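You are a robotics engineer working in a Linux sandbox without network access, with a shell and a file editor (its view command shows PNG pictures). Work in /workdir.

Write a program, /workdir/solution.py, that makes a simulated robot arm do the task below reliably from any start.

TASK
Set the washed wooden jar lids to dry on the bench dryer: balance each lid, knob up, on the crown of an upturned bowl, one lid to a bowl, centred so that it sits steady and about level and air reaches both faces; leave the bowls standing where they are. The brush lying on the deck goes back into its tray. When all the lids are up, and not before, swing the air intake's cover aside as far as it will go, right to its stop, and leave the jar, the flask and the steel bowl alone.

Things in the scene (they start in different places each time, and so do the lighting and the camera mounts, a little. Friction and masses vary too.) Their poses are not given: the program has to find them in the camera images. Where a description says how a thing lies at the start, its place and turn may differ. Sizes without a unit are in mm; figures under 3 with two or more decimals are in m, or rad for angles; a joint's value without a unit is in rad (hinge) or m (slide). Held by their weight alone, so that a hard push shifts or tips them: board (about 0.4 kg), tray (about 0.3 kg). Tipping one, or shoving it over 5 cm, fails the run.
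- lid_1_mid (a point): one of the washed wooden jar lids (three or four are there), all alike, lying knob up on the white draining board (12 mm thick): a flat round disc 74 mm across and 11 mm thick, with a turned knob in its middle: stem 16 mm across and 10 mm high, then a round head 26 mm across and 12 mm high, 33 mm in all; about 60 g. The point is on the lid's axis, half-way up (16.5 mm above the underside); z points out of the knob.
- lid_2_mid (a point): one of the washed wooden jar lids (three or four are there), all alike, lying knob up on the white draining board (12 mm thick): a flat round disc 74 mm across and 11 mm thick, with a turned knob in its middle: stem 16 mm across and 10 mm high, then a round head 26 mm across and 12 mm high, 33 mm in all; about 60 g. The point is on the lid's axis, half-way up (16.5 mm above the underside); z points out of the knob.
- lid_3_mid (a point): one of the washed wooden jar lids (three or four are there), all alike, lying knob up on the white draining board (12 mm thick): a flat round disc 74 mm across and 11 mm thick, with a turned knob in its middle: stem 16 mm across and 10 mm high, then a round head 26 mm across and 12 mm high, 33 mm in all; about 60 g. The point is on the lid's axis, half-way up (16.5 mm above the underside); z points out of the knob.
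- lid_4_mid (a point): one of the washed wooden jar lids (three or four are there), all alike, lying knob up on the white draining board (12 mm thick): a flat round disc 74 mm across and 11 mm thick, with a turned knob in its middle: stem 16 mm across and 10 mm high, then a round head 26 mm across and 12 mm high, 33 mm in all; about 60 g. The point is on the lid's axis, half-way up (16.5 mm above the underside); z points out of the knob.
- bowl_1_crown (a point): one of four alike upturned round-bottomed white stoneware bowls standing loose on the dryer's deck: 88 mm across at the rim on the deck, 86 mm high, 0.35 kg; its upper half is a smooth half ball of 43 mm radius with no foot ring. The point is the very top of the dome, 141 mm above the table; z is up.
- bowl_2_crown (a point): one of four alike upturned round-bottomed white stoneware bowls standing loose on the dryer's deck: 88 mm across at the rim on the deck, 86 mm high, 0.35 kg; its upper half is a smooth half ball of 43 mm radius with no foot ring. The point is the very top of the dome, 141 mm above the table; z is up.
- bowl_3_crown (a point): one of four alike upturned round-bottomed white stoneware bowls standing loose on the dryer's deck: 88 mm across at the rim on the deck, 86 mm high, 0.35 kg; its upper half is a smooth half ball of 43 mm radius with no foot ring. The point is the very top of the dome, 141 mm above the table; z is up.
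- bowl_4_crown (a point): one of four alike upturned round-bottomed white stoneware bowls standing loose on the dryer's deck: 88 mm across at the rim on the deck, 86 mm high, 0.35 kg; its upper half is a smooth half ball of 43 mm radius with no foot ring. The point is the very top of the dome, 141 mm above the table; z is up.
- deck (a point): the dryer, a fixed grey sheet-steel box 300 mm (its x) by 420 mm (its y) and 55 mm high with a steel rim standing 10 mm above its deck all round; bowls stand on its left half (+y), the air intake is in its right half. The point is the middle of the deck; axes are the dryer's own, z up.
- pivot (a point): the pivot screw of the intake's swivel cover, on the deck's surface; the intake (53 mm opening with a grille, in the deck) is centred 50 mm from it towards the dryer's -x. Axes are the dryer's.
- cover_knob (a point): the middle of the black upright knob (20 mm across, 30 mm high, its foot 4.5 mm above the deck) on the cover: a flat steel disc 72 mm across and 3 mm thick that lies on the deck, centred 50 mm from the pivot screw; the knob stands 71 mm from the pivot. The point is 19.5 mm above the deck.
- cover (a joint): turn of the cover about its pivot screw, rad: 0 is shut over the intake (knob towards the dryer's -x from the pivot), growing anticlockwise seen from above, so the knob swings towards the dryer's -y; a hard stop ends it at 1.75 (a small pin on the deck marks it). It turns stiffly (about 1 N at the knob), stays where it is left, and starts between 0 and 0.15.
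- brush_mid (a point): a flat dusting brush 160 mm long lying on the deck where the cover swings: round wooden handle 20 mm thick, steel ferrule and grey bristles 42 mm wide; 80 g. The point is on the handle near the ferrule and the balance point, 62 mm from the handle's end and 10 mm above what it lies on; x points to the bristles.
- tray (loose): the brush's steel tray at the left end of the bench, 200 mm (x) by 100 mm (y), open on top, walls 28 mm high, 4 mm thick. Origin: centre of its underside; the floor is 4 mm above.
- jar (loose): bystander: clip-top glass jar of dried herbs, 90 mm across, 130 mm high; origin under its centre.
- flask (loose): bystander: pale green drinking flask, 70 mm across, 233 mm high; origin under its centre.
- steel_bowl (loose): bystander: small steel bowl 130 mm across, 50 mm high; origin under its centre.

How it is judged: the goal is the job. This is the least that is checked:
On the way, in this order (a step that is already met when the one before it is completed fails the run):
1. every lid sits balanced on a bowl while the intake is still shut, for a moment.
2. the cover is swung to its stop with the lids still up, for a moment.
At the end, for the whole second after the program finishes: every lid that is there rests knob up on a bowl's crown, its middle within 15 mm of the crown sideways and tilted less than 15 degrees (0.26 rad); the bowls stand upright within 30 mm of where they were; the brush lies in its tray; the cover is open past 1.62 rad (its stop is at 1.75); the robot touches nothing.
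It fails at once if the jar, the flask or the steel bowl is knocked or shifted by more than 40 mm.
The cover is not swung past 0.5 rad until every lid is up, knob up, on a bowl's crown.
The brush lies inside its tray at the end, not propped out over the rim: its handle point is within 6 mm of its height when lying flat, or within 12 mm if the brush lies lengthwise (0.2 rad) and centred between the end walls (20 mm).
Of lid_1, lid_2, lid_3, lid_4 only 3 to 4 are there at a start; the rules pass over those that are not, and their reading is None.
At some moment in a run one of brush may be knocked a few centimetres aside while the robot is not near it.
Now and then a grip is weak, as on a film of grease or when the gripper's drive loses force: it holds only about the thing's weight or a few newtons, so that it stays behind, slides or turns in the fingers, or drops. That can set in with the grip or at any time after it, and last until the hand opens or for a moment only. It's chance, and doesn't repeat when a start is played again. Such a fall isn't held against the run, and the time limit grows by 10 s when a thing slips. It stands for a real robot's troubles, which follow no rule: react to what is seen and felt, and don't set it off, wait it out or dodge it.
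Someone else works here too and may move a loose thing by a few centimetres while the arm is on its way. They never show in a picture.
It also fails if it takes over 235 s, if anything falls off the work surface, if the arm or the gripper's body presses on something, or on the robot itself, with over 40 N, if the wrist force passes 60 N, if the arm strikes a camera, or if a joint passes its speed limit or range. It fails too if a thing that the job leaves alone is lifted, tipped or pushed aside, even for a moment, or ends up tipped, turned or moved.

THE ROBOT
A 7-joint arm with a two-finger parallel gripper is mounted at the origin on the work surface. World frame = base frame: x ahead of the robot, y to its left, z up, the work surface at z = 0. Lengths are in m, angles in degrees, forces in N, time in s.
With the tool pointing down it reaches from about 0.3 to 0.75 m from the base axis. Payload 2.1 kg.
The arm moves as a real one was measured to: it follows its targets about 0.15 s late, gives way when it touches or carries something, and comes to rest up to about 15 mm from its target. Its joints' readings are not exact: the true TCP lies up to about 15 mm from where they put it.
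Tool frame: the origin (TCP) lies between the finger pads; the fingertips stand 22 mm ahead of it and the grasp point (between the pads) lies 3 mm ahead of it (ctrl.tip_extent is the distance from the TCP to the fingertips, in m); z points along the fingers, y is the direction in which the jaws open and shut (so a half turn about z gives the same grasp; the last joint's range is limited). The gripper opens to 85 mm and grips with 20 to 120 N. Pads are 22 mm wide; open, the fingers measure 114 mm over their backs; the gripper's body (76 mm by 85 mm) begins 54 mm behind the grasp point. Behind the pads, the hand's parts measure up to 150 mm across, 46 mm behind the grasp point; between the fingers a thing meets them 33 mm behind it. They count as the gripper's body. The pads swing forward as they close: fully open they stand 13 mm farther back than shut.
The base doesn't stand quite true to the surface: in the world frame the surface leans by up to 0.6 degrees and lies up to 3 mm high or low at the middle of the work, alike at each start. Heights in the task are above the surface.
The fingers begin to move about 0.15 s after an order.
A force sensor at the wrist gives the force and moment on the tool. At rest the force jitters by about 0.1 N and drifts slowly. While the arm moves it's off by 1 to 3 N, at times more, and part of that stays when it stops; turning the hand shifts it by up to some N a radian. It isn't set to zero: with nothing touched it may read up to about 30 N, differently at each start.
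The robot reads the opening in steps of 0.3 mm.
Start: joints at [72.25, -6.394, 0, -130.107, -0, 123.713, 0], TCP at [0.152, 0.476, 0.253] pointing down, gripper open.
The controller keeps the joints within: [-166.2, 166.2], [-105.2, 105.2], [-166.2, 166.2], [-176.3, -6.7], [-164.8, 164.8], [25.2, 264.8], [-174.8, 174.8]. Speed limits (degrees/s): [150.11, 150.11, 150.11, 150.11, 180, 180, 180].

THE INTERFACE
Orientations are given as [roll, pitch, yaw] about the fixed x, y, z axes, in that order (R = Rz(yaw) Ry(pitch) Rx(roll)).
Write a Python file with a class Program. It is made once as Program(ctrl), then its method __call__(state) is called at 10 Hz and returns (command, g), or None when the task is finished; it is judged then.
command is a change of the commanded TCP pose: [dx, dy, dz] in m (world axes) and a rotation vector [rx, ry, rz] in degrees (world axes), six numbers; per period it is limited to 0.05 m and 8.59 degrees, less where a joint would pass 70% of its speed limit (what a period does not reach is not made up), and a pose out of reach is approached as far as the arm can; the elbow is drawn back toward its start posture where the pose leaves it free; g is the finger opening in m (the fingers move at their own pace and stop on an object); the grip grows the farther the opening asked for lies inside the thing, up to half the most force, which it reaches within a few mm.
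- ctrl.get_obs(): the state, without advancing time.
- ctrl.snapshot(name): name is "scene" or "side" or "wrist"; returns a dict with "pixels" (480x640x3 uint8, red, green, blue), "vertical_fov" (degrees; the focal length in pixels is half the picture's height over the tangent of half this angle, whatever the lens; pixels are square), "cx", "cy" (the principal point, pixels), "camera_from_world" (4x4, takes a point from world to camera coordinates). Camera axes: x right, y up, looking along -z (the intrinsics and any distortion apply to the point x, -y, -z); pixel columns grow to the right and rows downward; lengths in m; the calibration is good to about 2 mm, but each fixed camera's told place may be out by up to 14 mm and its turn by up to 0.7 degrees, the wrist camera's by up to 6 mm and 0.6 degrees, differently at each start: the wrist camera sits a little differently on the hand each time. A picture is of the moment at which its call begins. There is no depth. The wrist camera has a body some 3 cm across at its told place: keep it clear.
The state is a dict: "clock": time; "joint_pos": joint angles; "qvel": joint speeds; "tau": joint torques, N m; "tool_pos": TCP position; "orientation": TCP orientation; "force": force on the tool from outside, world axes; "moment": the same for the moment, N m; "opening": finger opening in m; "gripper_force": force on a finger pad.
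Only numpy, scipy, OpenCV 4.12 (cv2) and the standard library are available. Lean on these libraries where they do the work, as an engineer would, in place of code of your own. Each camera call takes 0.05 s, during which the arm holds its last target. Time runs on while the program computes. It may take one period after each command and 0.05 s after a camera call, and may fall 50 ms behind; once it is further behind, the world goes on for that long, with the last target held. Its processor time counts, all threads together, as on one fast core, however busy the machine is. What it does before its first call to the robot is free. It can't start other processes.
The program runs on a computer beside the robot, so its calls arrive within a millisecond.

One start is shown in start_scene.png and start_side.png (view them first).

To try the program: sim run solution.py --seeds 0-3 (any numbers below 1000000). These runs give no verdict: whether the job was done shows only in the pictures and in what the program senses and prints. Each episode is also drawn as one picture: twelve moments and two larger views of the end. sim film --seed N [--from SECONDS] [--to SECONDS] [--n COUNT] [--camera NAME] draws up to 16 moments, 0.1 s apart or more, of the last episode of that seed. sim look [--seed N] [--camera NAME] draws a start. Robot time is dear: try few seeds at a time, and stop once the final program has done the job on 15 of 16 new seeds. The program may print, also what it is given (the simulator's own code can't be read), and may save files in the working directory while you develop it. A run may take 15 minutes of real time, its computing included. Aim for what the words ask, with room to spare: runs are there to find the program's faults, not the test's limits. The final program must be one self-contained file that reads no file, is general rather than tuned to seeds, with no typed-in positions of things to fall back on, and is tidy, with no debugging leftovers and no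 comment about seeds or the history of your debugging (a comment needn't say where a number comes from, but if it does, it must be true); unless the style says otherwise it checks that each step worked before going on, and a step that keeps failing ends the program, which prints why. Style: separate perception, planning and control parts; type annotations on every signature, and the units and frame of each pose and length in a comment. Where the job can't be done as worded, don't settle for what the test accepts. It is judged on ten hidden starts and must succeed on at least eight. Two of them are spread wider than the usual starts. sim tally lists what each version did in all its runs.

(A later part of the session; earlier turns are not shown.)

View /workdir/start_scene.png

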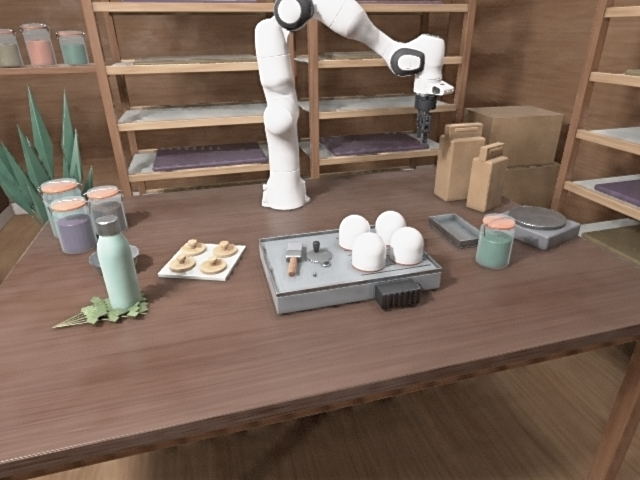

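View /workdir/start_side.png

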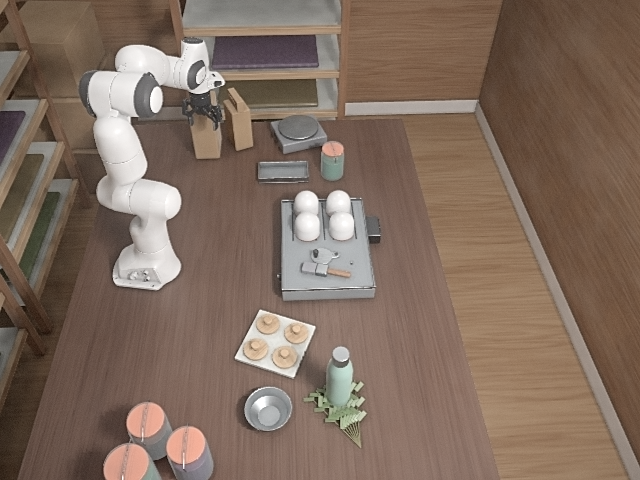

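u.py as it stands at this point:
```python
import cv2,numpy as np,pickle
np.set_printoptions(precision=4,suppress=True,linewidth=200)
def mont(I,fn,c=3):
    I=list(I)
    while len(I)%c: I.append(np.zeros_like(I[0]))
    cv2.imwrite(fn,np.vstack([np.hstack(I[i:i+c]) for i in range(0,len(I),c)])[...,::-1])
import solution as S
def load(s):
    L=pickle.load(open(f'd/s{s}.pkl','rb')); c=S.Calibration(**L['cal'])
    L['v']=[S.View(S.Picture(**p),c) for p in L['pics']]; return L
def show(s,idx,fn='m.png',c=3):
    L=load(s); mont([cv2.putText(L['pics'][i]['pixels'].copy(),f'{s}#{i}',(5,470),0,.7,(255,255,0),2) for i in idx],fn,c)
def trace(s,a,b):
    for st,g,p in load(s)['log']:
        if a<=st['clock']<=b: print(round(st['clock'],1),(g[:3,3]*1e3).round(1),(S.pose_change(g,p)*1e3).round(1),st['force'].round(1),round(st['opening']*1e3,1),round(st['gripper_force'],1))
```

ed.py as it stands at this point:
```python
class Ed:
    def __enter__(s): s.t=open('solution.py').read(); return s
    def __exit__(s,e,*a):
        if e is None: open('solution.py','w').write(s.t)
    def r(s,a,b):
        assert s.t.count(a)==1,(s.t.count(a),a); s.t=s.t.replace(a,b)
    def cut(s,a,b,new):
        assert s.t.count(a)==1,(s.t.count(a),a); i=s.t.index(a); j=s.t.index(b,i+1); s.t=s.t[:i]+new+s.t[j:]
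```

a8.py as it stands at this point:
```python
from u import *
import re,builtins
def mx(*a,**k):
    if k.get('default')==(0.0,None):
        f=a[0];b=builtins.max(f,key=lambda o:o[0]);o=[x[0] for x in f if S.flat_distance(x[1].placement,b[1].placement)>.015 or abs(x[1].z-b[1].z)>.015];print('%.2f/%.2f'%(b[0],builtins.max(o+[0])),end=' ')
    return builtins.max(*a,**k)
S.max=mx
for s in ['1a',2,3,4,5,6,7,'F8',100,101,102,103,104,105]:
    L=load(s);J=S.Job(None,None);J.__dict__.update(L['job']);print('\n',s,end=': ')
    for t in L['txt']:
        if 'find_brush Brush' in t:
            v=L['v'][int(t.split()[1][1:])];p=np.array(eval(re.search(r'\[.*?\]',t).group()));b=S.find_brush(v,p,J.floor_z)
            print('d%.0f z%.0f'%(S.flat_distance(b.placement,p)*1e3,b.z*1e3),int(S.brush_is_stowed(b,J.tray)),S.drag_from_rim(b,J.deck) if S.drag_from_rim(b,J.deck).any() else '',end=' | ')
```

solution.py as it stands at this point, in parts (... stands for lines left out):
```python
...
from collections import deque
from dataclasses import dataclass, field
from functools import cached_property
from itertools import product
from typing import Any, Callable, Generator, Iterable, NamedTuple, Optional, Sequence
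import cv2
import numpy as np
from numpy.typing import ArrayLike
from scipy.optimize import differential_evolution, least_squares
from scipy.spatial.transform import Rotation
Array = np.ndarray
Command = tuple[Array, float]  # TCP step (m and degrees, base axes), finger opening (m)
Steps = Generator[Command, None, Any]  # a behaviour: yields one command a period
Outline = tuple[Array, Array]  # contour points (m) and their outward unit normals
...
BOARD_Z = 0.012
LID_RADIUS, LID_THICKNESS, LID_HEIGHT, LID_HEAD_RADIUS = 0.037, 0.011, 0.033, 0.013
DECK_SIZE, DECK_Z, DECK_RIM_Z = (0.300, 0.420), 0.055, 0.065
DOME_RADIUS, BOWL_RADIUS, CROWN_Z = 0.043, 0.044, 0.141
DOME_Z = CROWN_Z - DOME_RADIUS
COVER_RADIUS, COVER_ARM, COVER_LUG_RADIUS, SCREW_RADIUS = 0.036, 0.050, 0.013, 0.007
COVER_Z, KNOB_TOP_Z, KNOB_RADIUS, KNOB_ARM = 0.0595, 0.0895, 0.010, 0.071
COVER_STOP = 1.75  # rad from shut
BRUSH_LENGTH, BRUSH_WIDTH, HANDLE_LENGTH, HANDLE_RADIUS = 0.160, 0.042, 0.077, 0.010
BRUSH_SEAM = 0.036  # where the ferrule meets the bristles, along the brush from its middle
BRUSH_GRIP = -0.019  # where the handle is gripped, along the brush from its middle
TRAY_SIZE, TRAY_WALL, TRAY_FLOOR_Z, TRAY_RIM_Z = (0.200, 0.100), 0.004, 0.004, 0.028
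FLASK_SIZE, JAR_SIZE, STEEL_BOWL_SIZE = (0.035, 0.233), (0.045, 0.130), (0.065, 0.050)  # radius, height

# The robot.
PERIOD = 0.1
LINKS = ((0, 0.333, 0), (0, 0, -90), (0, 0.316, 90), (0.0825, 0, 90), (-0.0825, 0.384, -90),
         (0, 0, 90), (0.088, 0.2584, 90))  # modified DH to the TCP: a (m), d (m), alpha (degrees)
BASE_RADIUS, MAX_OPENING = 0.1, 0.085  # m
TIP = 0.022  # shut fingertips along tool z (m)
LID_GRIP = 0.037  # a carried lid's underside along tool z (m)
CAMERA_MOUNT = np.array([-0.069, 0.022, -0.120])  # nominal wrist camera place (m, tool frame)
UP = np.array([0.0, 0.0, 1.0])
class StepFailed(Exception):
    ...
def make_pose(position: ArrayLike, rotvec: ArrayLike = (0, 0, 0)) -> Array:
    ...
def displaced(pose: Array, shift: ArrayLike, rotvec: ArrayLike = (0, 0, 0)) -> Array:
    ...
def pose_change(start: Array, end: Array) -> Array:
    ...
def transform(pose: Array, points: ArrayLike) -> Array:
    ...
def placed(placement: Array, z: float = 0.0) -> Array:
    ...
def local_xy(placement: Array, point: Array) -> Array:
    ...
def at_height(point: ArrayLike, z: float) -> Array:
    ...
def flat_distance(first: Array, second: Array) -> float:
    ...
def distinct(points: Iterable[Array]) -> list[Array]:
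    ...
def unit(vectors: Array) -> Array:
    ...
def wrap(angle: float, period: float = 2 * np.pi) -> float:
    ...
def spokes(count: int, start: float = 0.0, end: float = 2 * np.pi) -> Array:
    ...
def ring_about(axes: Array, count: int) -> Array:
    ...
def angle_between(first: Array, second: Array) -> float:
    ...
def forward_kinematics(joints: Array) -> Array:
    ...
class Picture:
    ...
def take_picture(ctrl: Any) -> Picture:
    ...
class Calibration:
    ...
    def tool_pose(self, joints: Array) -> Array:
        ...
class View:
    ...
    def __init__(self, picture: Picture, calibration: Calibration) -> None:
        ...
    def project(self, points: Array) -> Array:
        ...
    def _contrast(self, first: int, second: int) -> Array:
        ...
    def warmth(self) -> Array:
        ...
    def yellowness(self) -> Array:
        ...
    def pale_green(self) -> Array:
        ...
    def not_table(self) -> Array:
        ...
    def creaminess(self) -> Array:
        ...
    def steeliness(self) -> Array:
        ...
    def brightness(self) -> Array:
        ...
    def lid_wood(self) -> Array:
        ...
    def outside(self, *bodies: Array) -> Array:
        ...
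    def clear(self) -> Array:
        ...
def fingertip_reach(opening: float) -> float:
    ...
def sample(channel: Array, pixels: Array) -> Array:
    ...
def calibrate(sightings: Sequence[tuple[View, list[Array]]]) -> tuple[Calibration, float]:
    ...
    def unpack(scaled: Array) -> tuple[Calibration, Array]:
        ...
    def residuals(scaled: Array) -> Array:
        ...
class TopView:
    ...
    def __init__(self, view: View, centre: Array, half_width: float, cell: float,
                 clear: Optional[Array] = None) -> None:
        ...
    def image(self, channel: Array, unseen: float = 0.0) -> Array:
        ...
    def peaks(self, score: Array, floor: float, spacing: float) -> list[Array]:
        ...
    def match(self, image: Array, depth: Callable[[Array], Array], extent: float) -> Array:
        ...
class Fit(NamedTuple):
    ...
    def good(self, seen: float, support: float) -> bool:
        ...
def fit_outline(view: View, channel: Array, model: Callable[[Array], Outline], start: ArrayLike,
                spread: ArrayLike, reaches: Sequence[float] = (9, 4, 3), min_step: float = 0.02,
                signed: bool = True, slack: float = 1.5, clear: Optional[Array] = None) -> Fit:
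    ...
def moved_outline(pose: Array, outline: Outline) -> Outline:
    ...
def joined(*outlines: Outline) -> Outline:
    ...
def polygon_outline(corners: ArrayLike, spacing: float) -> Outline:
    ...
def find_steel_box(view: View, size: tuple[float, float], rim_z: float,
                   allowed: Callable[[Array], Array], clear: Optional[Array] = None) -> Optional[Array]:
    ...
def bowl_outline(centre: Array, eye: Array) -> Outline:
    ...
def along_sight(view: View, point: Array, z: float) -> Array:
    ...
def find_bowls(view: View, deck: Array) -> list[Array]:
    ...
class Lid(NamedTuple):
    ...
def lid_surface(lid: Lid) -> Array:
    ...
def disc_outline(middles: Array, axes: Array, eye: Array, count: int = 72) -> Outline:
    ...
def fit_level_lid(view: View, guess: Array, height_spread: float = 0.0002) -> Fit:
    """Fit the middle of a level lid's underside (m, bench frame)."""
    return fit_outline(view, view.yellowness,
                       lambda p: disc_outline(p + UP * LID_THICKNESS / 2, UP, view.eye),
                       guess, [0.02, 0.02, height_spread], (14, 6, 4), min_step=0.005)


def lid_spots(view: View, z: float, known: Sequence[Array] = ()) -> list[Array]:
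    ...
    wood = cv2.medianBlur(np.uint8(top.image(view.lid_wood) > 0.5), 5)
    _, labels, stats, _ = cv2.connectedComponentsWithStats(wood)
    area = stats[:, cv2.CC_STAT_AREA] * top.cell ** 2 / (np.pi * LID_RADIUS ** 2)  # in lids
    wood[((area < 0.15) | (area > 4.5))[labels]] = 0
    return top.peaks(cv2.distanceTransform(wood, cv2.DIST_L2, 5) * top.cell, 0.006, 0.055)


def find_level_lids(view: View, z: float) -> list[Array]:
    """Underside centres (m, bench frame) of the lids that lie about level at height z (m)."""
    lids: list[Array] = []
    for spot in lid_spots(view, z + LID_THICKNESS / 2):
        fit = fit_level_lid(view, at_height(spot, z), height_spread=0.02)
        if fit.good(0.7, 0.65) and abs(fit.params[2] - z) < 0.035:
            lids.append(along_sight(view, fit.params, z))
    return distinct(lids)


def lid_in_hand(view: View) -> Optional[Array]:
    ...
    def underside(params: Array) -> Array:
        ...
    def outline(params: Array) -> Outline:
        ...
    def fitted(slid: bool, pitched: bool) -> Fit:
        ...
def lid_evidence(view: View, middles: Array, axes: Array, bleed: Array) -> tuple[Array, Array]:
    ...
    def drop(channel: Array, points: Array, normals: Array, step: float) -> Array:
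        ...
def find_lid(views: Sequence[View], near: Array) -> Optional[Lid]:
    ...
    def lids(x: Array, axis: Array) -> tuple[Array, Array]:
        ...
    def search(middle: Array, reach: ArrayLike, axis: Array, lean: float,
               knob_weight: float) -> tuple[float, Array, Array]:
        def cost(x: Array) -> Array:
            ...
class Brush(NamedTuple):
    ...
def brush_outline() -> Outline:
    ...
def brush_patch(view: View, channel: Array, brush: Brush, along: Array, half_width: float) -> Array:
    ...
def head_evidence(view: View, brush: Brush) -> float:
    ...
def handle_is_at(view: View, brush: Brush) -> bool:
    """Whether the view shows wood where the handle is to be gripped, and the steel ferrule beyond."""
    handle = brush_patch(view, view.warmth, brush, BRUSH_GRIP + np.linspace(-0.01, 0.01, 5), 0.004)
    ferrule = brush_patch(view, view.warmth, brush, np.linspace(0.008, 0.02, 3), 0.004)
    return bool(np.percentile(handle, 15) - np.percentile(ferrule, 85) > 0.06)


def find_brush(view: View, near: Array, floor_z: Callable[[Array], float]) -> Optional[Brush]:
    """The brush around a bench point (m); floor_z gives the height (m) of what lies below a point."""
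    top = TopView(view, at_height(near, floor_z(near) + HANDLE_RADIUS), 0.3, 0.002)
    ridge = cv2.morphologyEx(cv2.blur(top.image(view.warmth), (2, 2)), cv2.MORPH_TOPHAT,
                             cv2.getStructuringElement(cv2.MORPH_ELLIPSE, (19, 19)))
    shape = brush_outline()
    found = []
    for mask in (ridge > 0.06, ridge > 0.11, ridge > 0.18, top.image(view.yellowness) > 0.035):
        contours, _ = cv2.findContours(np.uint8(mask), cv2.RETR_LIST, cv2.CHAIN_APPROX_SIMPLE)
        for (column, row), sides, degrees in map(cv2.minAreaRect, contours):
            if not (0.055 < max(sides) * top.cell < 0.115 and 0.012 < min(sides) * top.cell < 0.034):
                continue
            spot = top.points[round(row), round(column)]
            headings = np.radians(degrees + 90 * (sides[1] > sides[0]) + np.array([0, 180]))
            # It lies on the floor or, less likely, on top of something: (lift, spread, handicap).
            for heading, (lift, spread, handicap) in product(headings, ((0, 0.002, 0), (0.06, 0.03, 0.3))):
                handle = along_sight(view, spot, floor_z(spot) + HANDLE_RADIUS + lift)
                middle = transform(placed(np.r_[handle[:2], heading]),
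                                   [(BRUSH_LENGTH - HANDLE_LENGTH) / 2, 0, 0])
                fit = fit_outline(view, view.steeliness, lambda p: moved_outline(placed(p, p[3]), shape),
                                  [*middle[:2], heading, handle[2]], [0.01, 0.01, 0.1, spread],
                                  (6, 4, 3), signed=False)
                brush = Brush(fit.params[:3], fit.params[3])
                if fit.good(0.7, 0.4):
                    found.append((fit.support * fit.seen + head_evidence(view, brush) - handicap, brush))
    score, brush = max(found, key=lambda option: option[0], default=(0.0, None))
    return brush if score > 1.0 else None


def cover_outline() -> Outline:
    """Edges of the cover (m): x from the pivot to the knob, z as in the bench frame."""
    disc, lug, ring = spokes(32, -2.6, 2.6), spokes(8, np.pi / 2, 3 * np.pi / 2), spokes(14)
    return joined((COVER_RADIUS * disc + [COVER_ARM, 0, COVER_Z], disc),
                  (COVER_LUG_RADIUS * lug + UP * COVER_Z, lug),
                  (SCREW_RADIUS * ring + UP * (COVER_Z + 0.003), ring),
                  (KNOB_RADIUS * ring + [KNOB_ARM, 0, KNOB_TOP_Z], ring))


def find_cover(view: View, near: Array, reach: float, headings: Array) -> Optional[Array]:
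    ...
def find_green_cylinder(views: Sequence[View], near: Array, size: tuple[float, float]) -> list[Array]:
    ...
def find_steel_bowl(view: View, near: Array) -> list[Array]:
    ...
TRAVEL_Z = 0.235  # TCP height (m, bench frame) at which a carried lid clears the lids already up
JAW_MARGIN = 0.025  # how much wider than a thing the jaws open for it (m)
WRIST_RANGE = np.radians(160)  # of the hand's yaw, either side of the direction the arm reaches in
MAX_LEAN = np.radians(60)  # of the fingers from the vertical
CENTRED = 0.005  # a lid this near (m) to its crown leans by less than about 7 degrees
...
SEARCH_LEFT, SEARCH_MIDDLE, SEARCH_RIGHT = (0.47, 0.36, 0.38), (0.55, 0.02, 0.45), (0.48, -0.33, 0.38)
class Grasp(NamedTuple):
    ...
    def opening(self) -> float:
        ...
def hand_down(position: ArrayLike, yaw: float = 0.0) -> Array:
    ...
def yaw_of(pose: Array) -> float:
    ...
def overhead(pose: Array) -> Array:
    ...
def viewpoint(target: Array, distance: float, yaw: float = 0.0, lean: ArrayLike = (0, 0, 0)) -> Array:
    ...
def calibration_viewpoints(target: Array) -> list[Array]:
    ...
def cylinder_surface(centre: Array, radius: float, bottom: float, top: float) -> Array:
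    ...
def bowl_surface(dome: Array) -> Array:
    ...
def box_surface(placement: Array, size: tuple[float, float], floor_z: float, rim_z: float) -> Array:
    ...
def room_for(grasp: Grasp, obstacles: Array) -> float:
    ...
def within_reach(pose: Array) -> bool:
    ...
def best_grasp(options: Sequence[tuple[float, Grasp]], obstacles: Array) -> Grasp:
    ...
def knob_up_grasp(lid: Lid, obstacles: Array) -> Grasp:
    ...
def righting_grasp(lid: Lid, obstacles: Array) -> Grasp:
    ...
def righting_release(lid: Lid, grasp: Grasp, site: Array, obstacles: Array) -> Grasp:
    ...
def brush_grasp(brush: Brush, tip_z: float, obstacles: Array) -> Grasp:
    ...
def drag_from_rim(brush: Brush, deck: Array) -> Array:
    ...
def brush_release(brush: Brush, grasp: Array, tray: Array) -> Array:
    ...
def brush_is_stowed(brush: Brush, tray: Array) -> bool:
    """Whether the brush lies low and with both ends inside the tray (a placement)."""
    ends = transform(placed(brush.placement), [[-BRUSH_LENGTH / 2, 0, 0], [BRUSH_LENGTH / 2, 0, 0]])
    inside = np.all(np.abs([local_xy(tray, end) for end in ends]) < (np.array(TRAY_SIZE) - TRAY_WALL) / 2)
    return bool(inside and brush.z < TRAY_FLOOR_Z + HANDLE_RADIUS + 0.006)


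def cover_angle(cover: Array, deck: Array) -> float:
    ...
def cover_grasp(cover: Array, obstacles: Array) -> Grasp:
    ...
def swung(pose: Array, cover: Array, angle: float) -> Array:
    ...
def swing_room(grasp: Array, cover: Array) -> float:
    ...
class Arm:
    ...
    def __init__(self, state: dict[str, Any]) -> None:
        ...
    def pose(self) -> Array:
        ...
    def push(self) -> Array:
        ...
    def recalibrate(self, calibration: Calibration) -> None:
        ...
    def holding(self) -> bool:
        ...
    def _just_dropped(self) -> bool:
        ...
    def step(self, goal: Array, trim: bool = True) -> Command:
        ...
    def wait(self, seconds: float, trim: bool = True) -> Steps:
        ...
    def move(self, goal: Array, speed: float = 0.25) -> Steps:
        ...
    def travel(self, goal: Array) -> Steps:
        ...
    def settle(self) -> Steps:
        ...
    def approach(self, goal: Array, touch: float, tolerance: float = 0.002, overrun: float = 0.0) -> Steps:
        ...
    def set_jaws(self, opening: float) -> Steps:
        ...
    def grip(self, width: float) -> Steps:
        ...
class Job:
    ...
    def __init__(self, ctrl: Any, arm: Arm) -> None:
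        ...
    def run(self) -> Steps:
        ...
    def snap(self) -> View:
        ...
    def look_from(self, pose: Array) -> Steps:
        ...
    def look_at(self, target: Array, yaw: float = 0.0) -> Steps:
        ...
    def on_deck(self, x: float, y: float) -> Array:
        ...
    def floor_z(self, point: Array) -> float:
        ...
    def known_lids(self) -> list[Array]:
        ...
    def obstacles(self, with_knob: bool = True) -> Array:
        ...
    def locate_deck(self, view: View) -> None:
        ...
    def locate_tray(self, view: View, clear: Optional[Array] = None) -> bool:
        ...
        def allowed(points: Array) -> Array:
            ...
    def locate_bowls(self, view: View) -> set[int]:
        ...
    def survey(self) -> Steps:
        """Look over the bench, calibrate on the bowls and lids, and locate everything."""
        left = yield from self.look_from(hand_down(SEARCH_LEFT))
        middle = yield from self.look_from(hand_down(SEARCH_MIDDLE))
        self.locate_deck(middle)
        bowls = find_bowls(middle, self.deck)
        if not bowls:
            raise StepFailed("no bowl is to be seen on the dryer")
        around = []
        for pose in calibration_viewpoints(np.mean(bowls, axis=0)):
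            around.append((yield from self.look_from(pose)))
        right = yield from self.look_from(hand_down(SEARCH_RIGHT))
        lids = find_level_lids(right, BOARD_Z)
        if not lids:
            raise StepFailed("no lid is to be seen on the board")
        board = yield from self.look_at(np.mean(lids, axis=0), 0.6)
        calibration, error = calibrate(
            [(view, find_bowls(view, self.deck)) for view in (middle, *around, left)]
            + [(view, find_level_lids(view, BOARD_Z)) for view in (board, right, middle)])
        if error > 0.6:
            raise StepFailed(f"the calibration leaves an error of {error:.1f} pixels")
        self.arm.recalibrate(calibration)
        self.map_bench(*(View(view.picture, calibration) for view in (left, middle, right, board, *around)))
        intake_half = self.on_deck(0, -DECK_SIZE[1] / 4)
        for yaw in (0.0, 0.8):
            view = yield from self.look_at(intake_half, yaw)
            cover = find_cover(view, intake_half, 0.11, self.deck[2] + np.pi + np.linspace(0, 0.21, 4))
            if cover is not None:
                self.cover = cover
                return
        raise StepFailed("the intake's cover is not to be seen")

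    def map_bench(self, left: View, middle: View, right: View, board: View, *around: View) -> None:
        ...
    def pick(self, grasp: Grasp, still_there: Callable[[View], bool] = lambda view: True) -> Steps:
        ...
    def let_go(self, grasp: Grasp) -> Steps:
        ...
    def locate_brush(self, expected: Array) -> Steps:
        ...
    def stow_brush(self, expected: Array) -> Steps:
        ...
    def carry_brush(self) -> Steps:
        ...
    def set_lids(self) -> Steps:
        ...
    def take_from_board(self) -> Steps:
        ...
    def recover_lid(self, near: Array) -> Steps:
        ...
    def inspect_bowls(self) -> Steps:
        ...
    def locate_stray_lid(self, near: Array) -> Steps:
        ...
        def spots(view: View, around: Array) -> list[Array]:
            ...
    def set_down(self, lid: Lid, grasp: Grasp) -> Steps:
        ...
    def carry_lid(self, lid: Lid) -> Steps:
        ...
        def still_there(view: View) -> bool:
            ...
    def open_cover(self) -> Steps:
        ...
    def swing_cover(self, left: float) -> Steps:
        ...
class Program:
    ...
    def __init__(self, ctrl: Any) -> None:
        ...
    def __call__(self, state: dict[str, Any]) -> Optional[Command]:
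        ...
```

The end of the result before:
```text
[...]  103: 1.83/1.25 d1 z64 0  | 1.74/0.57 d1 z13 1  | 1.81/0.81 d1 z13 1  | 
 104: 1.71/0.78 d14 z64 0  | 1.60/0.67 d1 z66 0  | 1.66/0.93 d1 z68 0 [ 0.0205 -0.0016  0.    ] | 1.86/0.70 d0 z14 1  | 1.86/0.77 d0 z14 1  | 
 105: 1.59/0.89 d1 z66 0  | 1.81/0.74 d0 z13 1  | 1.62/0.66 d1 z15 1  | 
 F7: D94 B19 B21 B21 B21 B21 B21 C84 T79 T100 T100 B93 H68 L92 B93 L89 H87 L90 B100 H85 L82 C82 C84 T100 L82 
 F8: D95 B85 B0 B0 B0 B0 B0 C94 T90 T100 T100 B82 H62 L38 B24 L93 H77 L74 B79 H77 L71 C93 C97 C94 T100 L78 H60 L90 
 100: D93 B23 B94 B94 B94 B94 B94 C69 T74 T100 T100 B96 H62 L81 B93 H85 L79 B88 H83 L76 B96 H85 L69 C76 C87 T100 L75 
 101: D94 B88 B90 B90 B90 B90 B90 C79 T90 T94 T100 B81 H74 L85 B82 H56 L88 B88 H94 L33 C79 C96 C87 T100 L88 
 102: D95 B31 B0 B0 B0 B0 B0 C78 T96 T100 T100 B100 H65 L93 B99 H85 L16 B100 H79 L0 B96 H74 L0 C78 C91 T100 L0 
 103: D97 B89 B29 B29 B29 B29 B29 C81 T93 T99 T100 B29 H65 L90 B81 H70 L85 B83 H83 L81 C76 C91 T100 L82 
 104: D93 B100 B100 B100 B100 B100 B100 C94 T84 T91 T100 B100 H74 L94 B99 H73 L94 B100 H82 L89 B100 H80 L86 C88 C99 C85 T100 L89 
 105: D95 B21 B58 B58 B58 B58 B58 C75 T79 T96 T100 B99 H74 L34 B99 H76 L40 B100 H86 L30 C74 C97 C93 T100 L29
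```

```bash
cd /workdir; grep "brush\|steel_box" d/s102.txt | cut -c1-150; grep -m3 approach d/s102.txt; python3 -c "
from u import *
L=load(102);I=[]
for t in L['txt']:
    if 'find_steel_box' in t and int(t.split()[1][1:])>8:
        v=L['v'][int(t.split()[1][1:])];I.append(cv2.resize(v.picture.pixels[20:360,200:480],None,fx=1.7,fy=1.7))
mont(I,'m.png',4)
for s in ['F7','F8',102,105]:
  L=load(s)
  for i,z in((6,.012),(7,.012),(-1,.141)):
    v=L['v'][i];print(s,i,[(f.params.round(2).tolist(),round(f.seen,1),round(f.support,2)) for f in [S.fit_level_lid(v,S.at_height(p,z),.02) for p in S.lid_spots(v,z+.005)]])"
```

View /workdir/m.png

```text
4.0 #1 find_steel_box [ 0.5368  0.0135 -0.0445] 0.22s
14.7 #7 find_steel_box [ 0.5352  0.0327 -0.045 ] 0.23s
14.7 #7 find_steel_box [ 0.4648  0.4665 -0.0353] 0.10s
18.4 #9 find_brush Brush(placement=([ 0.5026, -0.1155,  6.1835]), z=(0.06596837753165573)) 0.04s
18.4 #9 locate_brush -> None | at [ 0.5786 -0.0508  0.2795] err [  3.2  -0.7  -0.5  -5.5 -10.5   4.2] open 0.0854
27.1 #11 find_steel_box [ 0.4408  0.4751 -0.0356] 0.11s
28.6 #12 find_steel_box [ 0.4409  0.4754 -0.0359] 0.10s
32.2 #12 carry_brush -> None | at [0.429  0.4842 0.0548] err [  7.1   8.1  -7.9  23.4 -19.8   0.6] open 0.0451
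34.5 #13 find_steel_box [ 0.4409  0.4754 -0.0352] 0.10s
34.5 #13 find_brush Brush(placement=([0.4432, 0.4763, 6.2233]), z=(0.014332754157812492)) 0.05s
34.5 #13 locate_brush -> None | at [0.4697 0.506  0.2786] err [-0.5 -0.2 -1.4 -5.6  0.2 -0.4] open 0.0451
34.5 #13 stow_brush -> None | at [0.4697 0.506  0.2786] err [-0.5 -0.2 -1.4 -5.6  0.2 -0.4] open 0.0451
123.8 #33 find_steel_box [ 0.4418  0.4755 -0.0368] 0.09s
123.8 #33 find_brush Brush(placement=([0.4602, 0.4868, 6.1798]), z=(0.014790206265122093)) 0.06s
123.8 #33 locate_brush -> None | at [0.4794 0.4979 0.2808] err [ -2.8   0.5   0.8  12.   -6.3 -14. ] open 0.0451
123.8 #33 stow_brush -> None | at [0.4794 0.4979 0.2808] err [ -2.8   0.5   0.8  12.   -6.3 -14. ] open 0.0451
22.7 #10 approach -> 0.0 | at [ 0.4831 -0.1137  0.0818] err [-0.6 -0.1  0.8  0.6 -0.7  2.9] open 0.0451
31.1 #12 approach -> 0.005689208704144549 | at [0.423  0.4775 0.0344] err [ 1.1  1.4 -0.2  0.2 -1.5  1.9] open 0.0163
42.7 #15 approach -> 0.0 | at [ 0.4521 -0.2672  0.0497] err [-0.1  1.   0.7  3.7 -3.1 -4.2] open 0.0508
F7 6 [([0.53, -0.37, 0.01], 1.0, 0.86), ([0.44, -0.36, 0.02], 1.0, 1.0), ([0.44, -0.27, 0.01], 1.0, 0.92), ([0.45, -0.04, 0.03], 1.0, 0.11)]
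F7 7 [([0.53, -0.37, 0.01], 1.0, 0.88), ([0.44, -0.27, 0.01], 1.0, 0.89), ([0.44, -0.36, 0.02], 1.0, 1.0), ([0.43, -0.05, -0.01], 0.8, 0.21)]
F7 -1 [([0.62, 0.21, 0.14], 1.0, 0.94), ([0.52, 0.21, 0.14], 1.0, 0.82), ([0.51, 0.11, 0.14], 1.0, 0.96)]
F8 6 [([0.55, -0.35, 0.01], 1.0, 0.85), ([0.57, -0.26, 0.01], 1.0, 0.99), ([0.45, -0.25, 0.09], 1.0, 0.39)]
F8 7 [([0.55, -0.35, 0.02], 1.0, 0.78), ([0.57, -0.26, 0.02], 1.0, 0.92), ([0.47, -0.25, 0.02], 1.0, 0.92), ([0.46, -0.05, 0.0], 1.0, 0.0)]
F8 -1 [([0.59, 0.21, 0.14], 1.0, 0.9), ([0.61, 0.08, 0.14], 0.9, 0.97), ([0.48, 0.21, 0.14], 1.0, 0.9)]
102 6 [([0.53, -0.38, 0.01], 1.0, 1.0), ([0.43, -0.36, 0.01], 1.0, 1.0), ([0.54, -0.28, 0.01], 1.0, 1.0), ([0.45, -0.27, 0.01], 1.0, 1.0), ([0.45, -0.11, 0.01], 1.0, 0.36), ([0.49, -0.11, 0.0], 1.0, 0.31)]
102 7 [([0.53, -0.38, 0.02], 1.0, 1.0), ([0.54, -0.28, 0.01], 1.0, 1.0), ([0.45, -0.27, 0.01], 1.0, 1.0), ([0.43, -0.36, 0.01], 1.0, 1.0), ([0.44, -0.02, -0.01], 0.7, 0.0)]
102 -1 [([0.46, 0.19, 0.14], 1.0, 0.79), ([0.6, 0.05, 0.14], 1.0, 1.0), ([0.48, 0.09, 0.14], 1.0, 0.92), ([0.6, 0.19, 0.14], 1.0, 0.93), ([0.46, 0.38, 0.14], 0.5, 0.0)]
105 6 [([0.52, -0.34, 0.01], 1.0, 1.0), ([0.42, -0.36, 0.02], 1.0, 0.99), ([0.5, -0.25, 0.01], 1.0, 1.0), ([0.57, -0.04, 0.03], 1.0, 0.24)]
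105 7 [([0.52, -0.34, 0.02], 1.0, 0.89), ([0.43, -0.36, 0.01], 1.0, 1.0), ([0.5, -0.25, 0.01], 1.0, 1.0), ([0.56, -0.03, 0.03], 0.3, 0.53)]
105 -1 [([0.62, 0.21, 0.14], 1.0, 0.88), ([0.51, 0.21, 0.14], 1.0, 0.89), ([0.63, 0.12, 0.13], 0.9, 0.96), ([0.45, 0.36, 0.11], 0.7, 0.29)]
```

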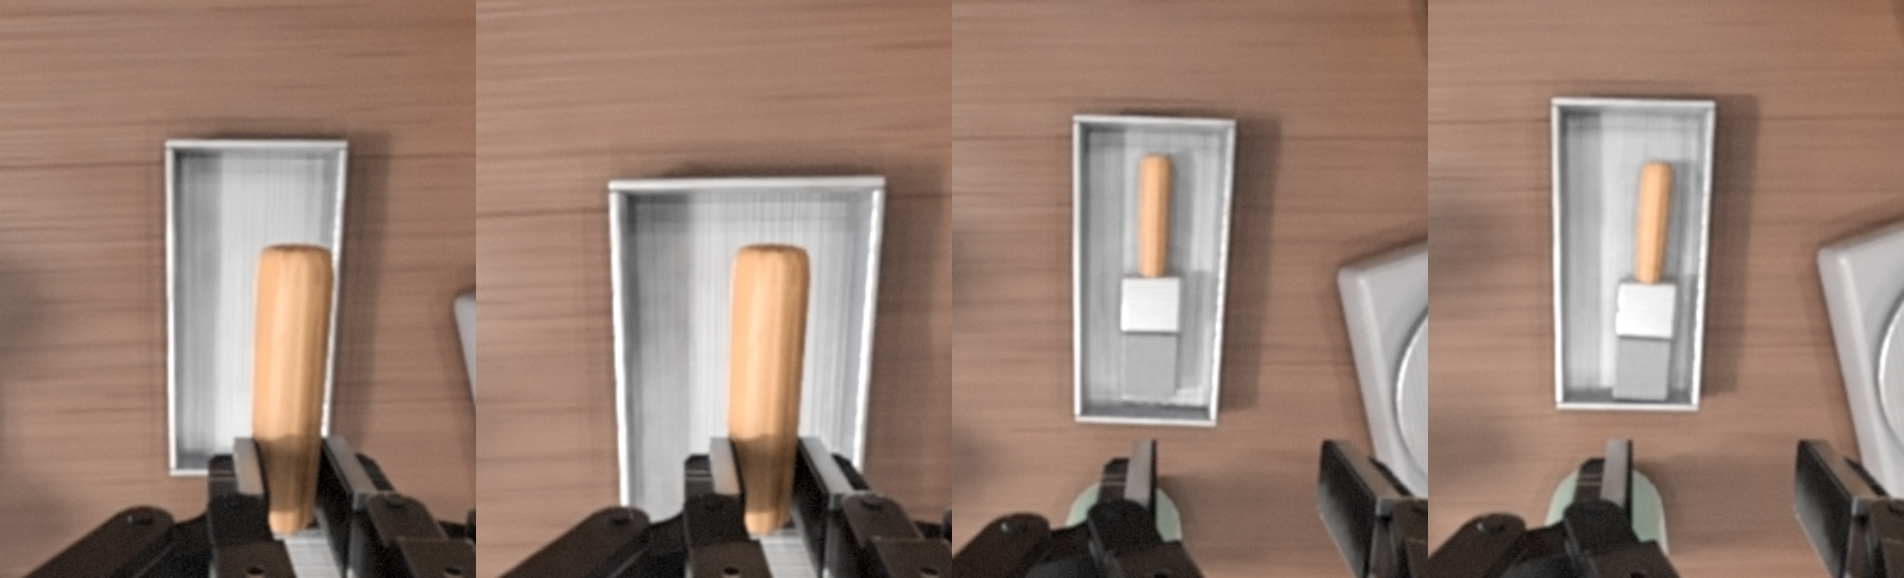

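```bash
cd /workdir; python3 - <<'E'
from ed import Ed
with Ed() as e:
    e.cut("def find_brush","def cover_outline",'''def handle_spots(view: View, centre: Array) -> list[tuple[Array, float]]:
    """Handle-shaped patches of wood level with a bench point (m): middle, and either heading (rad)."""
    top = TopView(view, centre, 0.3, 0.002)
    ridge = cv2.morphologyEx(cv2.blur(top.image(view.warmth), (2, 2)), cv2.MORPH_TOPHAT,
                             cv2.getStructuringElement(cv2.MORPH_ELLIPSE, (19, 19)))
    spots = []
    for mask in (ridge > 0.06, ridge > 0.11, ridge > 0.18, top.image(view.yellowness) > 0.035):
        contours, _ = cv2.findContours(np.uint8(mask), cv2.RETR_LIST, cv2.CHAIN_APPROX_SIMPLE)
        for (column, row), sides, degrees in map(cv2.minAreaRect, contours):
            if 0.055 < max(sides) * top.cell < 0.115 and 0.012 < min(sides) * top.cell < 0.034:
                heading = np.radians(degrees + 90 * (sides[1] > sides[0]))
                spots += [(top.points[round(row), round(column)], heading + turn) for turn in (0, np.pi)]
    return spots


def find_brush(view: View, near: Array, floor_z: Callable[[Array], float]) -> Optional[Brush]:
    """The brush around a bench point (m); floor_z gives the height (m) of what lies below a point."""
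    shape = brush_outline()
    spots = handle_spots(view, at_height(near, floor_z(near) + HANDLE_RADIUS))
    for lift, height_spread in ((0.0, 0.002), (0.06, 0.03)):  # on the floor, or else on top of something
        best, best_score = None, 0.95
        for spot, heading in spots:
            handle = along_sight(view, spot, floor_z(spot) + HANDLE_RADIUS + lift)
            middle = transform(placed(np.r_[handle[:2], heading]), [(BRUSH_LENGTH - HANDLE_LENGTH) / 2, 0, 0])
            fit = fit_outline(view, view.steeliness, lambda p: moved_outline(placed(p, p[3]), shape),
                              [*middle[:2], heading, handle[2]], [0.01, 0.01, 0.1, height_spread],
                              (6, 4, 3), signed=False)
            brush = Brush(fit.params[:3], fit.params[3])
            score = fit.support * fit.seen + head_evidence(view, brush)
            if fit.good(0.7, 0.4) and score > best_score:
                best, best_score = brush, score
        if best is not None:
            return best
    return None


''')
    e.r("< (np.array(TRAY_SIZE) - TRAY_WALL) / 2)","< np.array(TRAY_SIZE) / 2)")
    e.r("TRAY_SIZE, TRAY_WALL, TRAY_FLOOR_Z, TRAY_RIM_Z = (0.200, 0.100), 0.004, 0.004, 0.028","TRAY_SIZE, TRAY_FLOOR_Z, TRAY_RIM_Z = (0.200, 0.100), 0.004, 0.028")
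    e.r("[0.02, 0.02, height_spread], (14, 6, 4)","[0.02, 0.02, height_spread], (9, 5, 4)")
E
sed -i '/^S.max=mx/d' a8.py; python3 a8.py; echo; python3 -c "
from u import *
for s in ['1a',2,3,4,5,'F7','F8',100,101,102,103,104,105]:
  L=load(s);print(s,[len(S.find_level_lids(L['v'][int(t.split()[1][1:])],.141 if '0.141' in t else .012)) for t in L['txt'] if 'find_level' in t])"
python3 -m pyflakes solution.py; sed -n '1,50p;/^# Planning/,/^# Control/p' solution.py
```

```text

 1a: d2 z66 0  | d1 z16 1  | 
 2: d0 z66 0  | d1 z15 1  | d3 z16 1  | 
 3: d1 z65 0  | d1 z13 1  | d2 z15 1  | 
 4: d1 z64 0  | d1 z14 1  | d1 z14 1  | 
 5: d2 z63 0  | d1 z66 0  | d1 z13 1  | d0 z13 1  | 
 6: d0 z66 0  | d0 z15 1  | 
 7: d1 z65 0  | d2 z14 1  | 
 F8: d0 z67 0  | d0 z15 1  | d1 z15 1  | 
 100: d0 z65 0  | d0 z14 1  | d0 z14 1  | 
 101: d0 z66 0  | d0 z15 1  | d0 z14 1  | 
 102: d0 z66 0  | d5 z15 1  | d0 z15 1  | 
 103: d1 z64 0  | d1 z13 1  | d1 z13 1  | 
 104: d14 z64 0  | d1 z66 0  | d1 z68 0 [ 0.0205 -0.0016  0.    ] | d0 z14 1  | d0 z14 1  | 
 105: d1 z66 0  | d0 z13 1  | d1 z15 1  | 
1a [4, 4, 4, 4, 4, 4, 4, 1, 3, 2, 2, 1, 1, 1, 1, 0]
2 [3, 3, 3, 3, 3, 3, 3, 1, 2, 2]
3 [4, 4, 4, 4, 4, 4, 4, 1, 3, 2, 2, 3, 1, 4]
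4 [4, 4, 4, 4, 4, 4, 4, 1, 3, 2, 2, 3, 1, 4]
5 [3, 3, 3, 3, 3, 3, 3, 1, 2, 2, 2]
F7 [3, 3, 3, 3, 3, 3, 3, 1, 2, 1, 2, 1, 3, 3]
F8 [3, 3, 3, 3, 3, 3, 3, 1, 2, 1, 2, 1, 3, 3, 3]
100 [4, 4, 4, 4, 4, 4, 4, 1, 3, 2, 2, 3, 1, 4, 4]
101 [3, 3, 3, 3, 3, 3, 3, 1, 2, 2, 1, 3, 3]
102 [4, 4, 4, 4, 4, 4, 4, 1, 3, 2, 2, 3, 1, 4, 4]
103 [3, 3, 3, 3, 3, 3, 3, 1, 2, 2, 1, 3, 3]
104 [4, 4, 4, 4, 4, 4, 4, 1, 3, 2, 2, 3, 1, 4, 4]
105 [3, 3, 3, 3, 3, 3, 3, 1, 2, 2, 1, 3, 3]
"""Put the brush in its tray, balance the lids on the bowls, then open the dryer's intake.

Units: m, rad, N, s and pixels, unless a comment says otherwise.
Frames:
  base    the robot's own frame, in which it reports its state;
  bench   the base frame after self-calibration, with the work surface at z = 0;
  tool    origin at the TCP, z along the fingers, y along the jaws;
  camera  x right, y down, z ahead.
A pose is a 4x4 matrix; a placement is (x, y, heading) in the bench frame.
"""
from collections import deque
from dataclasses import dataclass, field
from functools import cached_property
from itertools import product
from typing import Any, Callable, Generator, Iterable, NamedTuple, Optional, Sequence

import cv2
import numpy as np
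from numpy.typing import ArrayLike
from scipy.optimize import differential_evolution, least_squares
from scipy.spatial.transform import Rotation

Array = np.ndarray
Command = tuple[Array, float]  # TCP step (m and degrees, base axes), finger opening (m)
Steps = Generator[Command, None, Any]  # a behaviour: yields one command a period
Outline = tuple[Array, Array]  # contour points (m) and their outward unit normals

# Sizes of things (m); a name ending in _Z is a height in the bench frame.
BOARD_Z = 0.012
LID_RADIUS, LID_THICKNESS, LID_HEIGHT, LID_HEAD_RADIUS = 0.037, 0.011, 0.033, 0.013
DECK_SIZE, DECK_Z, DECK_RIM_Z = (0.300, 0.420), 0.055, 0.065
DOME_RADIUS, BOWL_RADIUS, CROWN_Z = 0.043, 0.044, 0.141
DOME_Z = CROWN_Z - DOME_RADIUS
COVER_RADIUS, COVER_ARM, COVER_LUG_RADIUS, SCREW_RADIUS = 0.036, 0.050, 0.013, 0.007
COVER_Z, KNOB_TOP_Z, KNOB_RADIUS, KNOB_ARM = 0.0595, 0.0895, 0.010, 0.071
COVER_STOP = 1.75  # rad from shut
BRUSH_LENGTH, BRUSH_WIDTH, HANDLE_LENGTH, HANDLE_RADIUS = 0.160, 0.042, 0.077, 0.010
BRUSH_SEAM = 0.036  # where the ferrule meets the bristles, along the brush from its middle
BRUSH_GRIP = -0.019  # where the handle is gripped, along the brush from its middle
TRAY_SIZE, TRAY_FLOOR_Z, TRAY_RIM_Z = (0.200, 0.100), 0.004, 0.028
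FLASK_SIZE, JAR_SIZE, STEEL_BOWL_SIZE = (0.035, 0.233), (0.045, 0.130), (0.065, 0.050)  # radius, height

# The robot.
PERIOD = 0.1
LINKS = ((0, 0.333, 0), (0, 0, -90), (0, 0.316, 90), (0.0825, 0, 90), (-0.0825, 0.384, -90),
         (0, 0, 90), (0.088, 0.2584, 90))  # modified DH to the TCP: a (m), d (m), alpha (degrees)
BASE_RADIUS, MAX_OPENING = 0.1, 0.085  # m
TIP = 0.022  # shut fingertips along tool z (m)
LID_GRIP = 0.037  # a carried lid's underside along tool z (m)
CAMERA_MOUNT = np.array([-0.069, 0.022, -0.120])  # nominal wrist camera place (m, tool frame)
# Planning
# ======================================================================================

TRAVEL_Z = 0.235  # TCP height (m, bench frame) at which a carried lid clears the lids already up
JAW_MARGIN = 0.025  # how much wider than a thing the jaws open for it (m)
WRIST_RANGE = np.radians(160)  # of the hand's yaw, either side of the direction the arm reaches in
MAX_LEAN = np.radians(60)  # of the fingers from the vertical
CENTRED = 0.005  # a lid this near (m) to its crown leans by less than about 7 degrees
# TCP positions (m, bench frame) from which the left, middle and right of the reach are searched.
SEARCH_LEFT, SEARCH_MIDDLE, SEARCH_RIGHT = (0.47, 0.36, 0.38), (0.55, 0.02, 0.45), (0.48, -0.33, 0.38)


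class Grasp(NamedTuple):
    pose: Array  # TCP pose (m, bench frame)
    width: float  # of the thing between the pads (m)

    @property
    def opening(self) -> float:
        """Finger opening (m) with which the thing is approached and let go."""
        return min(self.width + JAW_MARGIN, MAX_OPENING)


def hand_down(position: ArrayLike, yaw: float = 0.0) -> Array:
    """TCP pose (m, bench frame) with the fingers pointing down and tool x at a yaw (rad)."""
    return displaced(make_pose(position, [np.pi, 0, 0]), np.zeros(3), UP * yaw)


def yaw_of(pose: Array) -> float:
    """Heading (rad, bench frame) of a pose's x axis."""
    return float(np.arctan2(pose[1, 0], pose[0, 0]))


def overhead(pose: Array) -> Array:
    """A TCP pose (m, bench frame) taken straight to travel height, or higher if the hand leans."""
    return displaced(pose, UP * (TRAVEL_Z + 0.1 * (1 + pose[2, 2]) - pose[2, 3]))


def viewpoint(target: Array, distance: float, yaw: float = 0.0, lean: ArrayLike = (0, 0, 0)) -> Array:
    """TCP pose that shows a bench point from a distance (m); lean is a rotation vector (rad)."""
    pose = displaced(hand_down(target, yaw), np.zeros(3), lean)
    pose = displaced(pose, -pose[:3, :3] @ (CAMERA_MOUNT + distance * np.array([0.07, 0, 1])))
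    radius = np.hypot(*pose[:2, 3])
    pose[:2, 3] *= np.clip(radius, 0.32, 0.76) / radius
    return pose


def calibration_viewpoints(target: Array) -> list[Array]:
    """TCP poses around a bench point (m), varied enough to tell the robot's errors apart."""
    return [viewpoint(target, 0.37, 1.2, (0, -0.35, 0)), viewpoint(target, 0.37, 0.3, (-0.3, 0, 0)),
            viewpoint(target, 0.33), viewpoint(target, 0.38, -1.2, (0.3, 0, 0))]


def cylinder_surface(centre: Array, radius: float, bottom: float, top: float) -> Array:
    """Points (m, bench frame) on the wall and top of an upright cylinder."""
    rings = [(radius, z) for z in np.arange(top, bottom, -0.012)] + [(radius / 2, top)]
    return np.vstack([at_height(centre, z) + r * spokes(24) for r, z in rings])


def bowl_surface(dome: Array) -> Array:
    """Points (m, bench frame) on a bowl with the given dome centre."""
    cap = [dome + DOME_RADIUS * (np.cos(rise) * spokes(24) + np.sin(rise) * UP)
           for rise in np.linspace(0.25, 1.4, 6)]
    return np.vstack([cylinder_surface(dome, BOWL_RADIUS, DECK_Z, DOME_Z), *cap])


def box_surface(placement: Array, size: tuple[float, float], floor_z: float, rim_z: float) -> Array:
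    """Points (m, bench frame) on the walls and floor of the dryer or the tray."""
    half = np.array(size) / 2
    walls, _ = polygon_outline(half * [[1, -1], [1, 1], [-1, 1], [-1, -1]], 0.012)
    floor = [(x, y, floor_z) for x, y in product(*(np.arange(-h, h, 0.012) for h in half))]
    return transform(placed(placement),
                     np.vstack([floor, *(walls + UP * z for z in np.arange(rim_z, 0, -0.02))]))


def room_for(grasp: Grasp, obstacles: Array) -> float:
    """Least gap of the open hand to the table and to obstacle points (m, bench frame).

    Each part's gap is a share of the gap wanted for it: 0 is a collision and 1 is ample.
    """
    pad, tip = grasp.opening / 2, fingertip_reach(grasp.width)
    parts = (  # two opposite corners (m, tool frame) and the gap wanted (m)
        ((-0.011, pad, -0.03), (0.011, pad + 0.013, tip), 0.003),  # finger
        ((-0.011, -pad - 0.013, -0.03), (0.011, -pad, tip), 0.003),  # finger
        ((-0.02, -pad - 0.02, -0.09), (0.02, pad + 0.02, -0.03), 0.03),  # inner links
        ((-0.015, -0.072, -0.09), (0.015, 0.072, -0.038), 0.03),  # outer links
        ((-0.038, -0.025, -0.16), (0.038, 0.025, -0.051), 0.03),  # round body
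        ((-0.027, -0.043, -0.16), (0.027, 0.043, -0.051), 0.03),  # round body
        ((-0.095, -0.005, -0.15), (0.0, 0.05, -0.098), 0.03),  # camera
        ((-0.06, -0.07, -0.33), (0.095, 0.07, -0.16), 0.03))  # wrist
    points = transform(np.linalg.inv(grasp.pose), obstacles)
    points = points[(np.abs(points[:, :2]).max(axis=1) < 0.125) & (points[:, 2] < 0.03)]
    room = 1.0
    for low, high, wanted in parts:
        gaps = np.linalg.norm(points - np.clip(points, low, high), axis=1)
        above_table = transform(grasp.pose, list(product(*zip(low, high))))[:, 2].min()
        room = min(room, gaps.min(initial=above_table) / wanted)
    return room


def within_reach(pose: Array) -> bool:
    """Whether the wrist's place and turn for a TCP pose (m, bench frame) suit the arm."""
    wrist = transform(pose, -UP * LINKS[-1][1])
    lean = angle_between(pose[:3, 2], -UP)
    upright = displaced(pose, np.zeros(3), unit(np.cross(pose[:3, 2], -UP)) * lean)
    turn = abs(yaw_of(upright) - np.arctan2(wrist[1], wrist[0]))
    return 0.28 + 0.06 * lean < np.hypot(*wrist[:2]) < 0.78 and turn < WRIST_RANGE - 0.9 * lean


def best_grasp(options: Sequence[tuple[float, Grasp]], obstacles: Array) -> Grasp:
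    """Of (cost, grasp) options, the reachable one that best trades its cost against room."""
    best, best_merit = None, -np.inf
    for cost, grasp in sorted(options, key=lambda option: option[0]):
        if 1 - cost <= best_merit:
            break
        room = room_for(grasp, obstacles) if within_reach(grasp.pose) else 0.0
        if room > 0.05 and room - cost > best_merit:
            best, best_merit = grasp, room - cost
    if best is None:
        raise StepFailed(f"the hand has no room to work at {np.round(options[0][1].pose[:3, 3], 3)} m")
    return best


def knob_up_grasp(lid: Lid, obstacles: Array) -> Grasp:
    """The grasp for carrying a lid: along its axis, with the pads on the head of its knob."""
    lean = unit(np.cross(UP, lid.axis)) * angle_between(UP, lid.axis)
    position = lid.centre + LID_GRIP * lid.axis
    return best_grasp([(0.1 * abs(yaw), Grasp(displaced(hand_down(position, yaw), np.zeros(3), lean),
                                              2 * LID_HEAD_RADIUS))
                       for yaw in np.radians(np.arange(-120, 121, 15))], obstacles)


def righting_grasp(lid: Lid, obstacles: Array) -> Grasp:
    """A grasp on a fallen lid (by its knob, across its disc or on its edge) that lets it be righted."""
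    middle = lid.centre + lid.axis * LID_THICKNESS / 2
    holds = []  # point between the pads (m, bench frame), jaw direction, finger direction, width (m)
    for radial in ring_about(lid.axis, 24):
        for jaws in (lid.axis, -lid.axis):
            holds.append((middle + (LID_RADIUS - 0.009) * radial, jaws, -radial, LID_THICKNESS))
        for pitch in np.radians(np.arange(-160, 161, 10)):
            fingers = Rotation.from_rotvec(radial * pitch).apply(-lid.axis)
            holds.append((middle, radial, fingers, 2 * LID_RADIUS))
            if abs(pitch) < 1.8:
                holds.append((lid.centre + lid.axis * (LID_HEIGHT - 0.006), radial, fingers,
                              2 * LID_HEAD_RADIUS))
    options = []
    for (point, jaws, fingers, width), depth in product(holds, (0.009, 0.003)):
        lean = angle_between(fingers, -UP)
        if lean < MAX_LEAN + 0.05:
            pose = make_pose(point - fingers * (fingertip_reach(width) - depth))
            pose[:3, :3] = np.column_stack([np.cross(jaws, fingers), jaws, fingers])
            askew = angle_between(-fingers, lid.axis)
            cost = 0.2 * (lean + askew) + 2 * max(0.0, askew - MAX_LEAN - 0.7) - 60 * depth
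            cost += 0.15 * (width != 2 * LID_HEAD_RADIUS)
            options.append((cost, Grasp(pose, width)))
    return best_grasp(options, obstacles)


def righting_release(lid: Lid, grasp: Grasp, site: Array, obstacles: Array) -> Grasp:
    """Where to let go of a gripped lid so that it settles knob up on a bench point (m)."""
    to_tool = np.linalg.inv(grasp.pose)
    surface, axis = transform(to_tool, lid_surface(lid)), to_tool[:3, :3] @ lid.axis
    jaw = grasp.opening / 2 + 0.013
    fingertips = [(x, y, fingertip_reach(grasp.width)) for x in (-0.011, 0.011) for y in (-jaw, jaw)]
    askew = angle_between(axis, -UP)
    options = []
    for yaw, lean in product(np.radians(np.arange(-150, 151, 15)), np.linspace(0, min(askew, MAX_LEAN), 5)):
        pose = hand_down(np.zeros(3), yaw)
        pose = displaced(pose, np.zeros(3), unit(np.cross(pose[:3, :3] @ axis, UP)) * lean)
        points = transform(pose, np.vstack([surface, fingertips]))
        pose[:3, 3] = site - at_height(points.mean(axis=0), points[:, 2].min() - 0.002)
        cost = 0.05 * abs(yaw) + 0.2 * (askew - lean) + 3 * max(0.0, askew - lean - 0.7)
        options.append((cost, Grasp(pose, grasp.width)))
    return best_grasp(options, obstacles)


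def brush_grasp(brush: Brush, tip_z: float, obstacles: Array) -> Grasp:
    """The grasp across the handle near the balance point, fingertips at tip_z (m, bench frame)."""
    options = []
    for along, turn in product((0.0, -0.015, -0.03), (0, np.pi)):
        position = transform(placed(brush.placement, tip_z), [BRUSH_GRIP + along, 0, TIP])
        yaw = wrap(brush.placement[2] + turn)
        options.append((0.1 * abs(yaw) - 30 * along, Grasp(hand_down(position, yaw), 2 * HANDLE_RADIUS)))
    return best_grasp(options, obstacles[obstacles[:, 2] > brush.z + 0.005])


def drag_from_rim(brush: Brush, deck: Array) -> Array:
    """Shift (m, bench axes) that a brush on the deck needs for the fingers to fit inside the rim."""
    half, span = np.array(DECK_SIZE) / 2, HANDLE_RADIUS + JAW_MARGIN / 2 + 0.01
    fingers = np.array([local_xy(deck, transform(placed(brush.placement), [BRUSH_GRIP + x, y, 0]))
                        for x, y in product((-0.011, 0.011), (-span, span))])  # m, dryer frame
    excess = np.abs(fingers).max(axis=0) - (half - 0.005)
    if np.any(np.abs(fingers.mean(axis=0)) > half) or brush.z > DECK_RIM_Z + 0.008:
        return np.zeros(3)
    return placed(deck)[:3, :2] @ np.where(excess > 0, -np.sign(fingers.mean(axis=0)) * (excess + 0.008), 0)


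def brush_release(brush: Brush, grasp: Array, tray: Array) -> Array:
    """TCP pose (m, bench frame) that lays a brush, gripped at a TCP pose, along the tray's middle."""
    in_brush = np.linalg.inv(placed(brush.placement, brush.z)) @ grasp
    options = [placed(tray + UP * turn, TRAY_FLOOR_Z + HANDLE_RADIUS) @ in_brush for turn in (0, np.pi)]
    return min(options, key=lambda pose: abs(yaw_of(pose)))


def brush_is_stowed(brush: Brush, tray: Array) -> bool:
    """Whether the brush lies low and with both ends inside the tray (a placement)."""
    ends = transform(placed(brush.placement), [[-BRUSH_LENGTH / 2, 0, 0], [BRUSH_LENGTH / 2, 0, 0]])
    inside = np.all(np.abs([local_xy(tray, end) for end in ends]) < np.array(TRAY_SIZE) / 2)
    return bool(inside and brush.z < TRAY_FLOOR_Z + HANDLE_RADIUS + 0.006)


def cover_angle(cover: Array, deck: Array) -> float:
    """How far (rad) the cover stands open, from its placement and the deck's."""
    return wrap(cover[2] - deck[2] - np.pi)


def cover_grasp(cover: Array, obstacles: Array) -> Grasp:
    """The grasp on the upper half of the cover's knob that leaves the wrist room to turn."""
    position = transform(placed(cover), [KNOB_ARM, 0, KNOB_TOP_Z - 0.017 + TIP])
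    return best_grasp([(0.1 * abs(yaw - 0.5), Grasp(hand_down(position, yaw), 2 * KNOB_RADIUS))
                       for yaw in np.radians(np.arange(0, 111, 5))], obstacles)


def swung(pose: Array, cover: Array, angle: float) -> Array:
    """A TCP pose (m, bench frame) carried round the cover's pivot by an angle (rad)."""
    pivot = at_height(cover, 0.0)
    return make_pose(pivot, UP * angle) @ make_pose(-pivot) @ pose


def swing_room(grasp: Array, cover: Array) -> float:
    """How far (rad) the wrist can follow the cover from a grasp (TCP pose, bench frame)."""
    bearing = np.arctan2(cover[1] - KNOB_ARM, cover[0])
    return bearing + WRIST_RANGE - yaw_of(grasp)


# ======================================================================================
# Control
```

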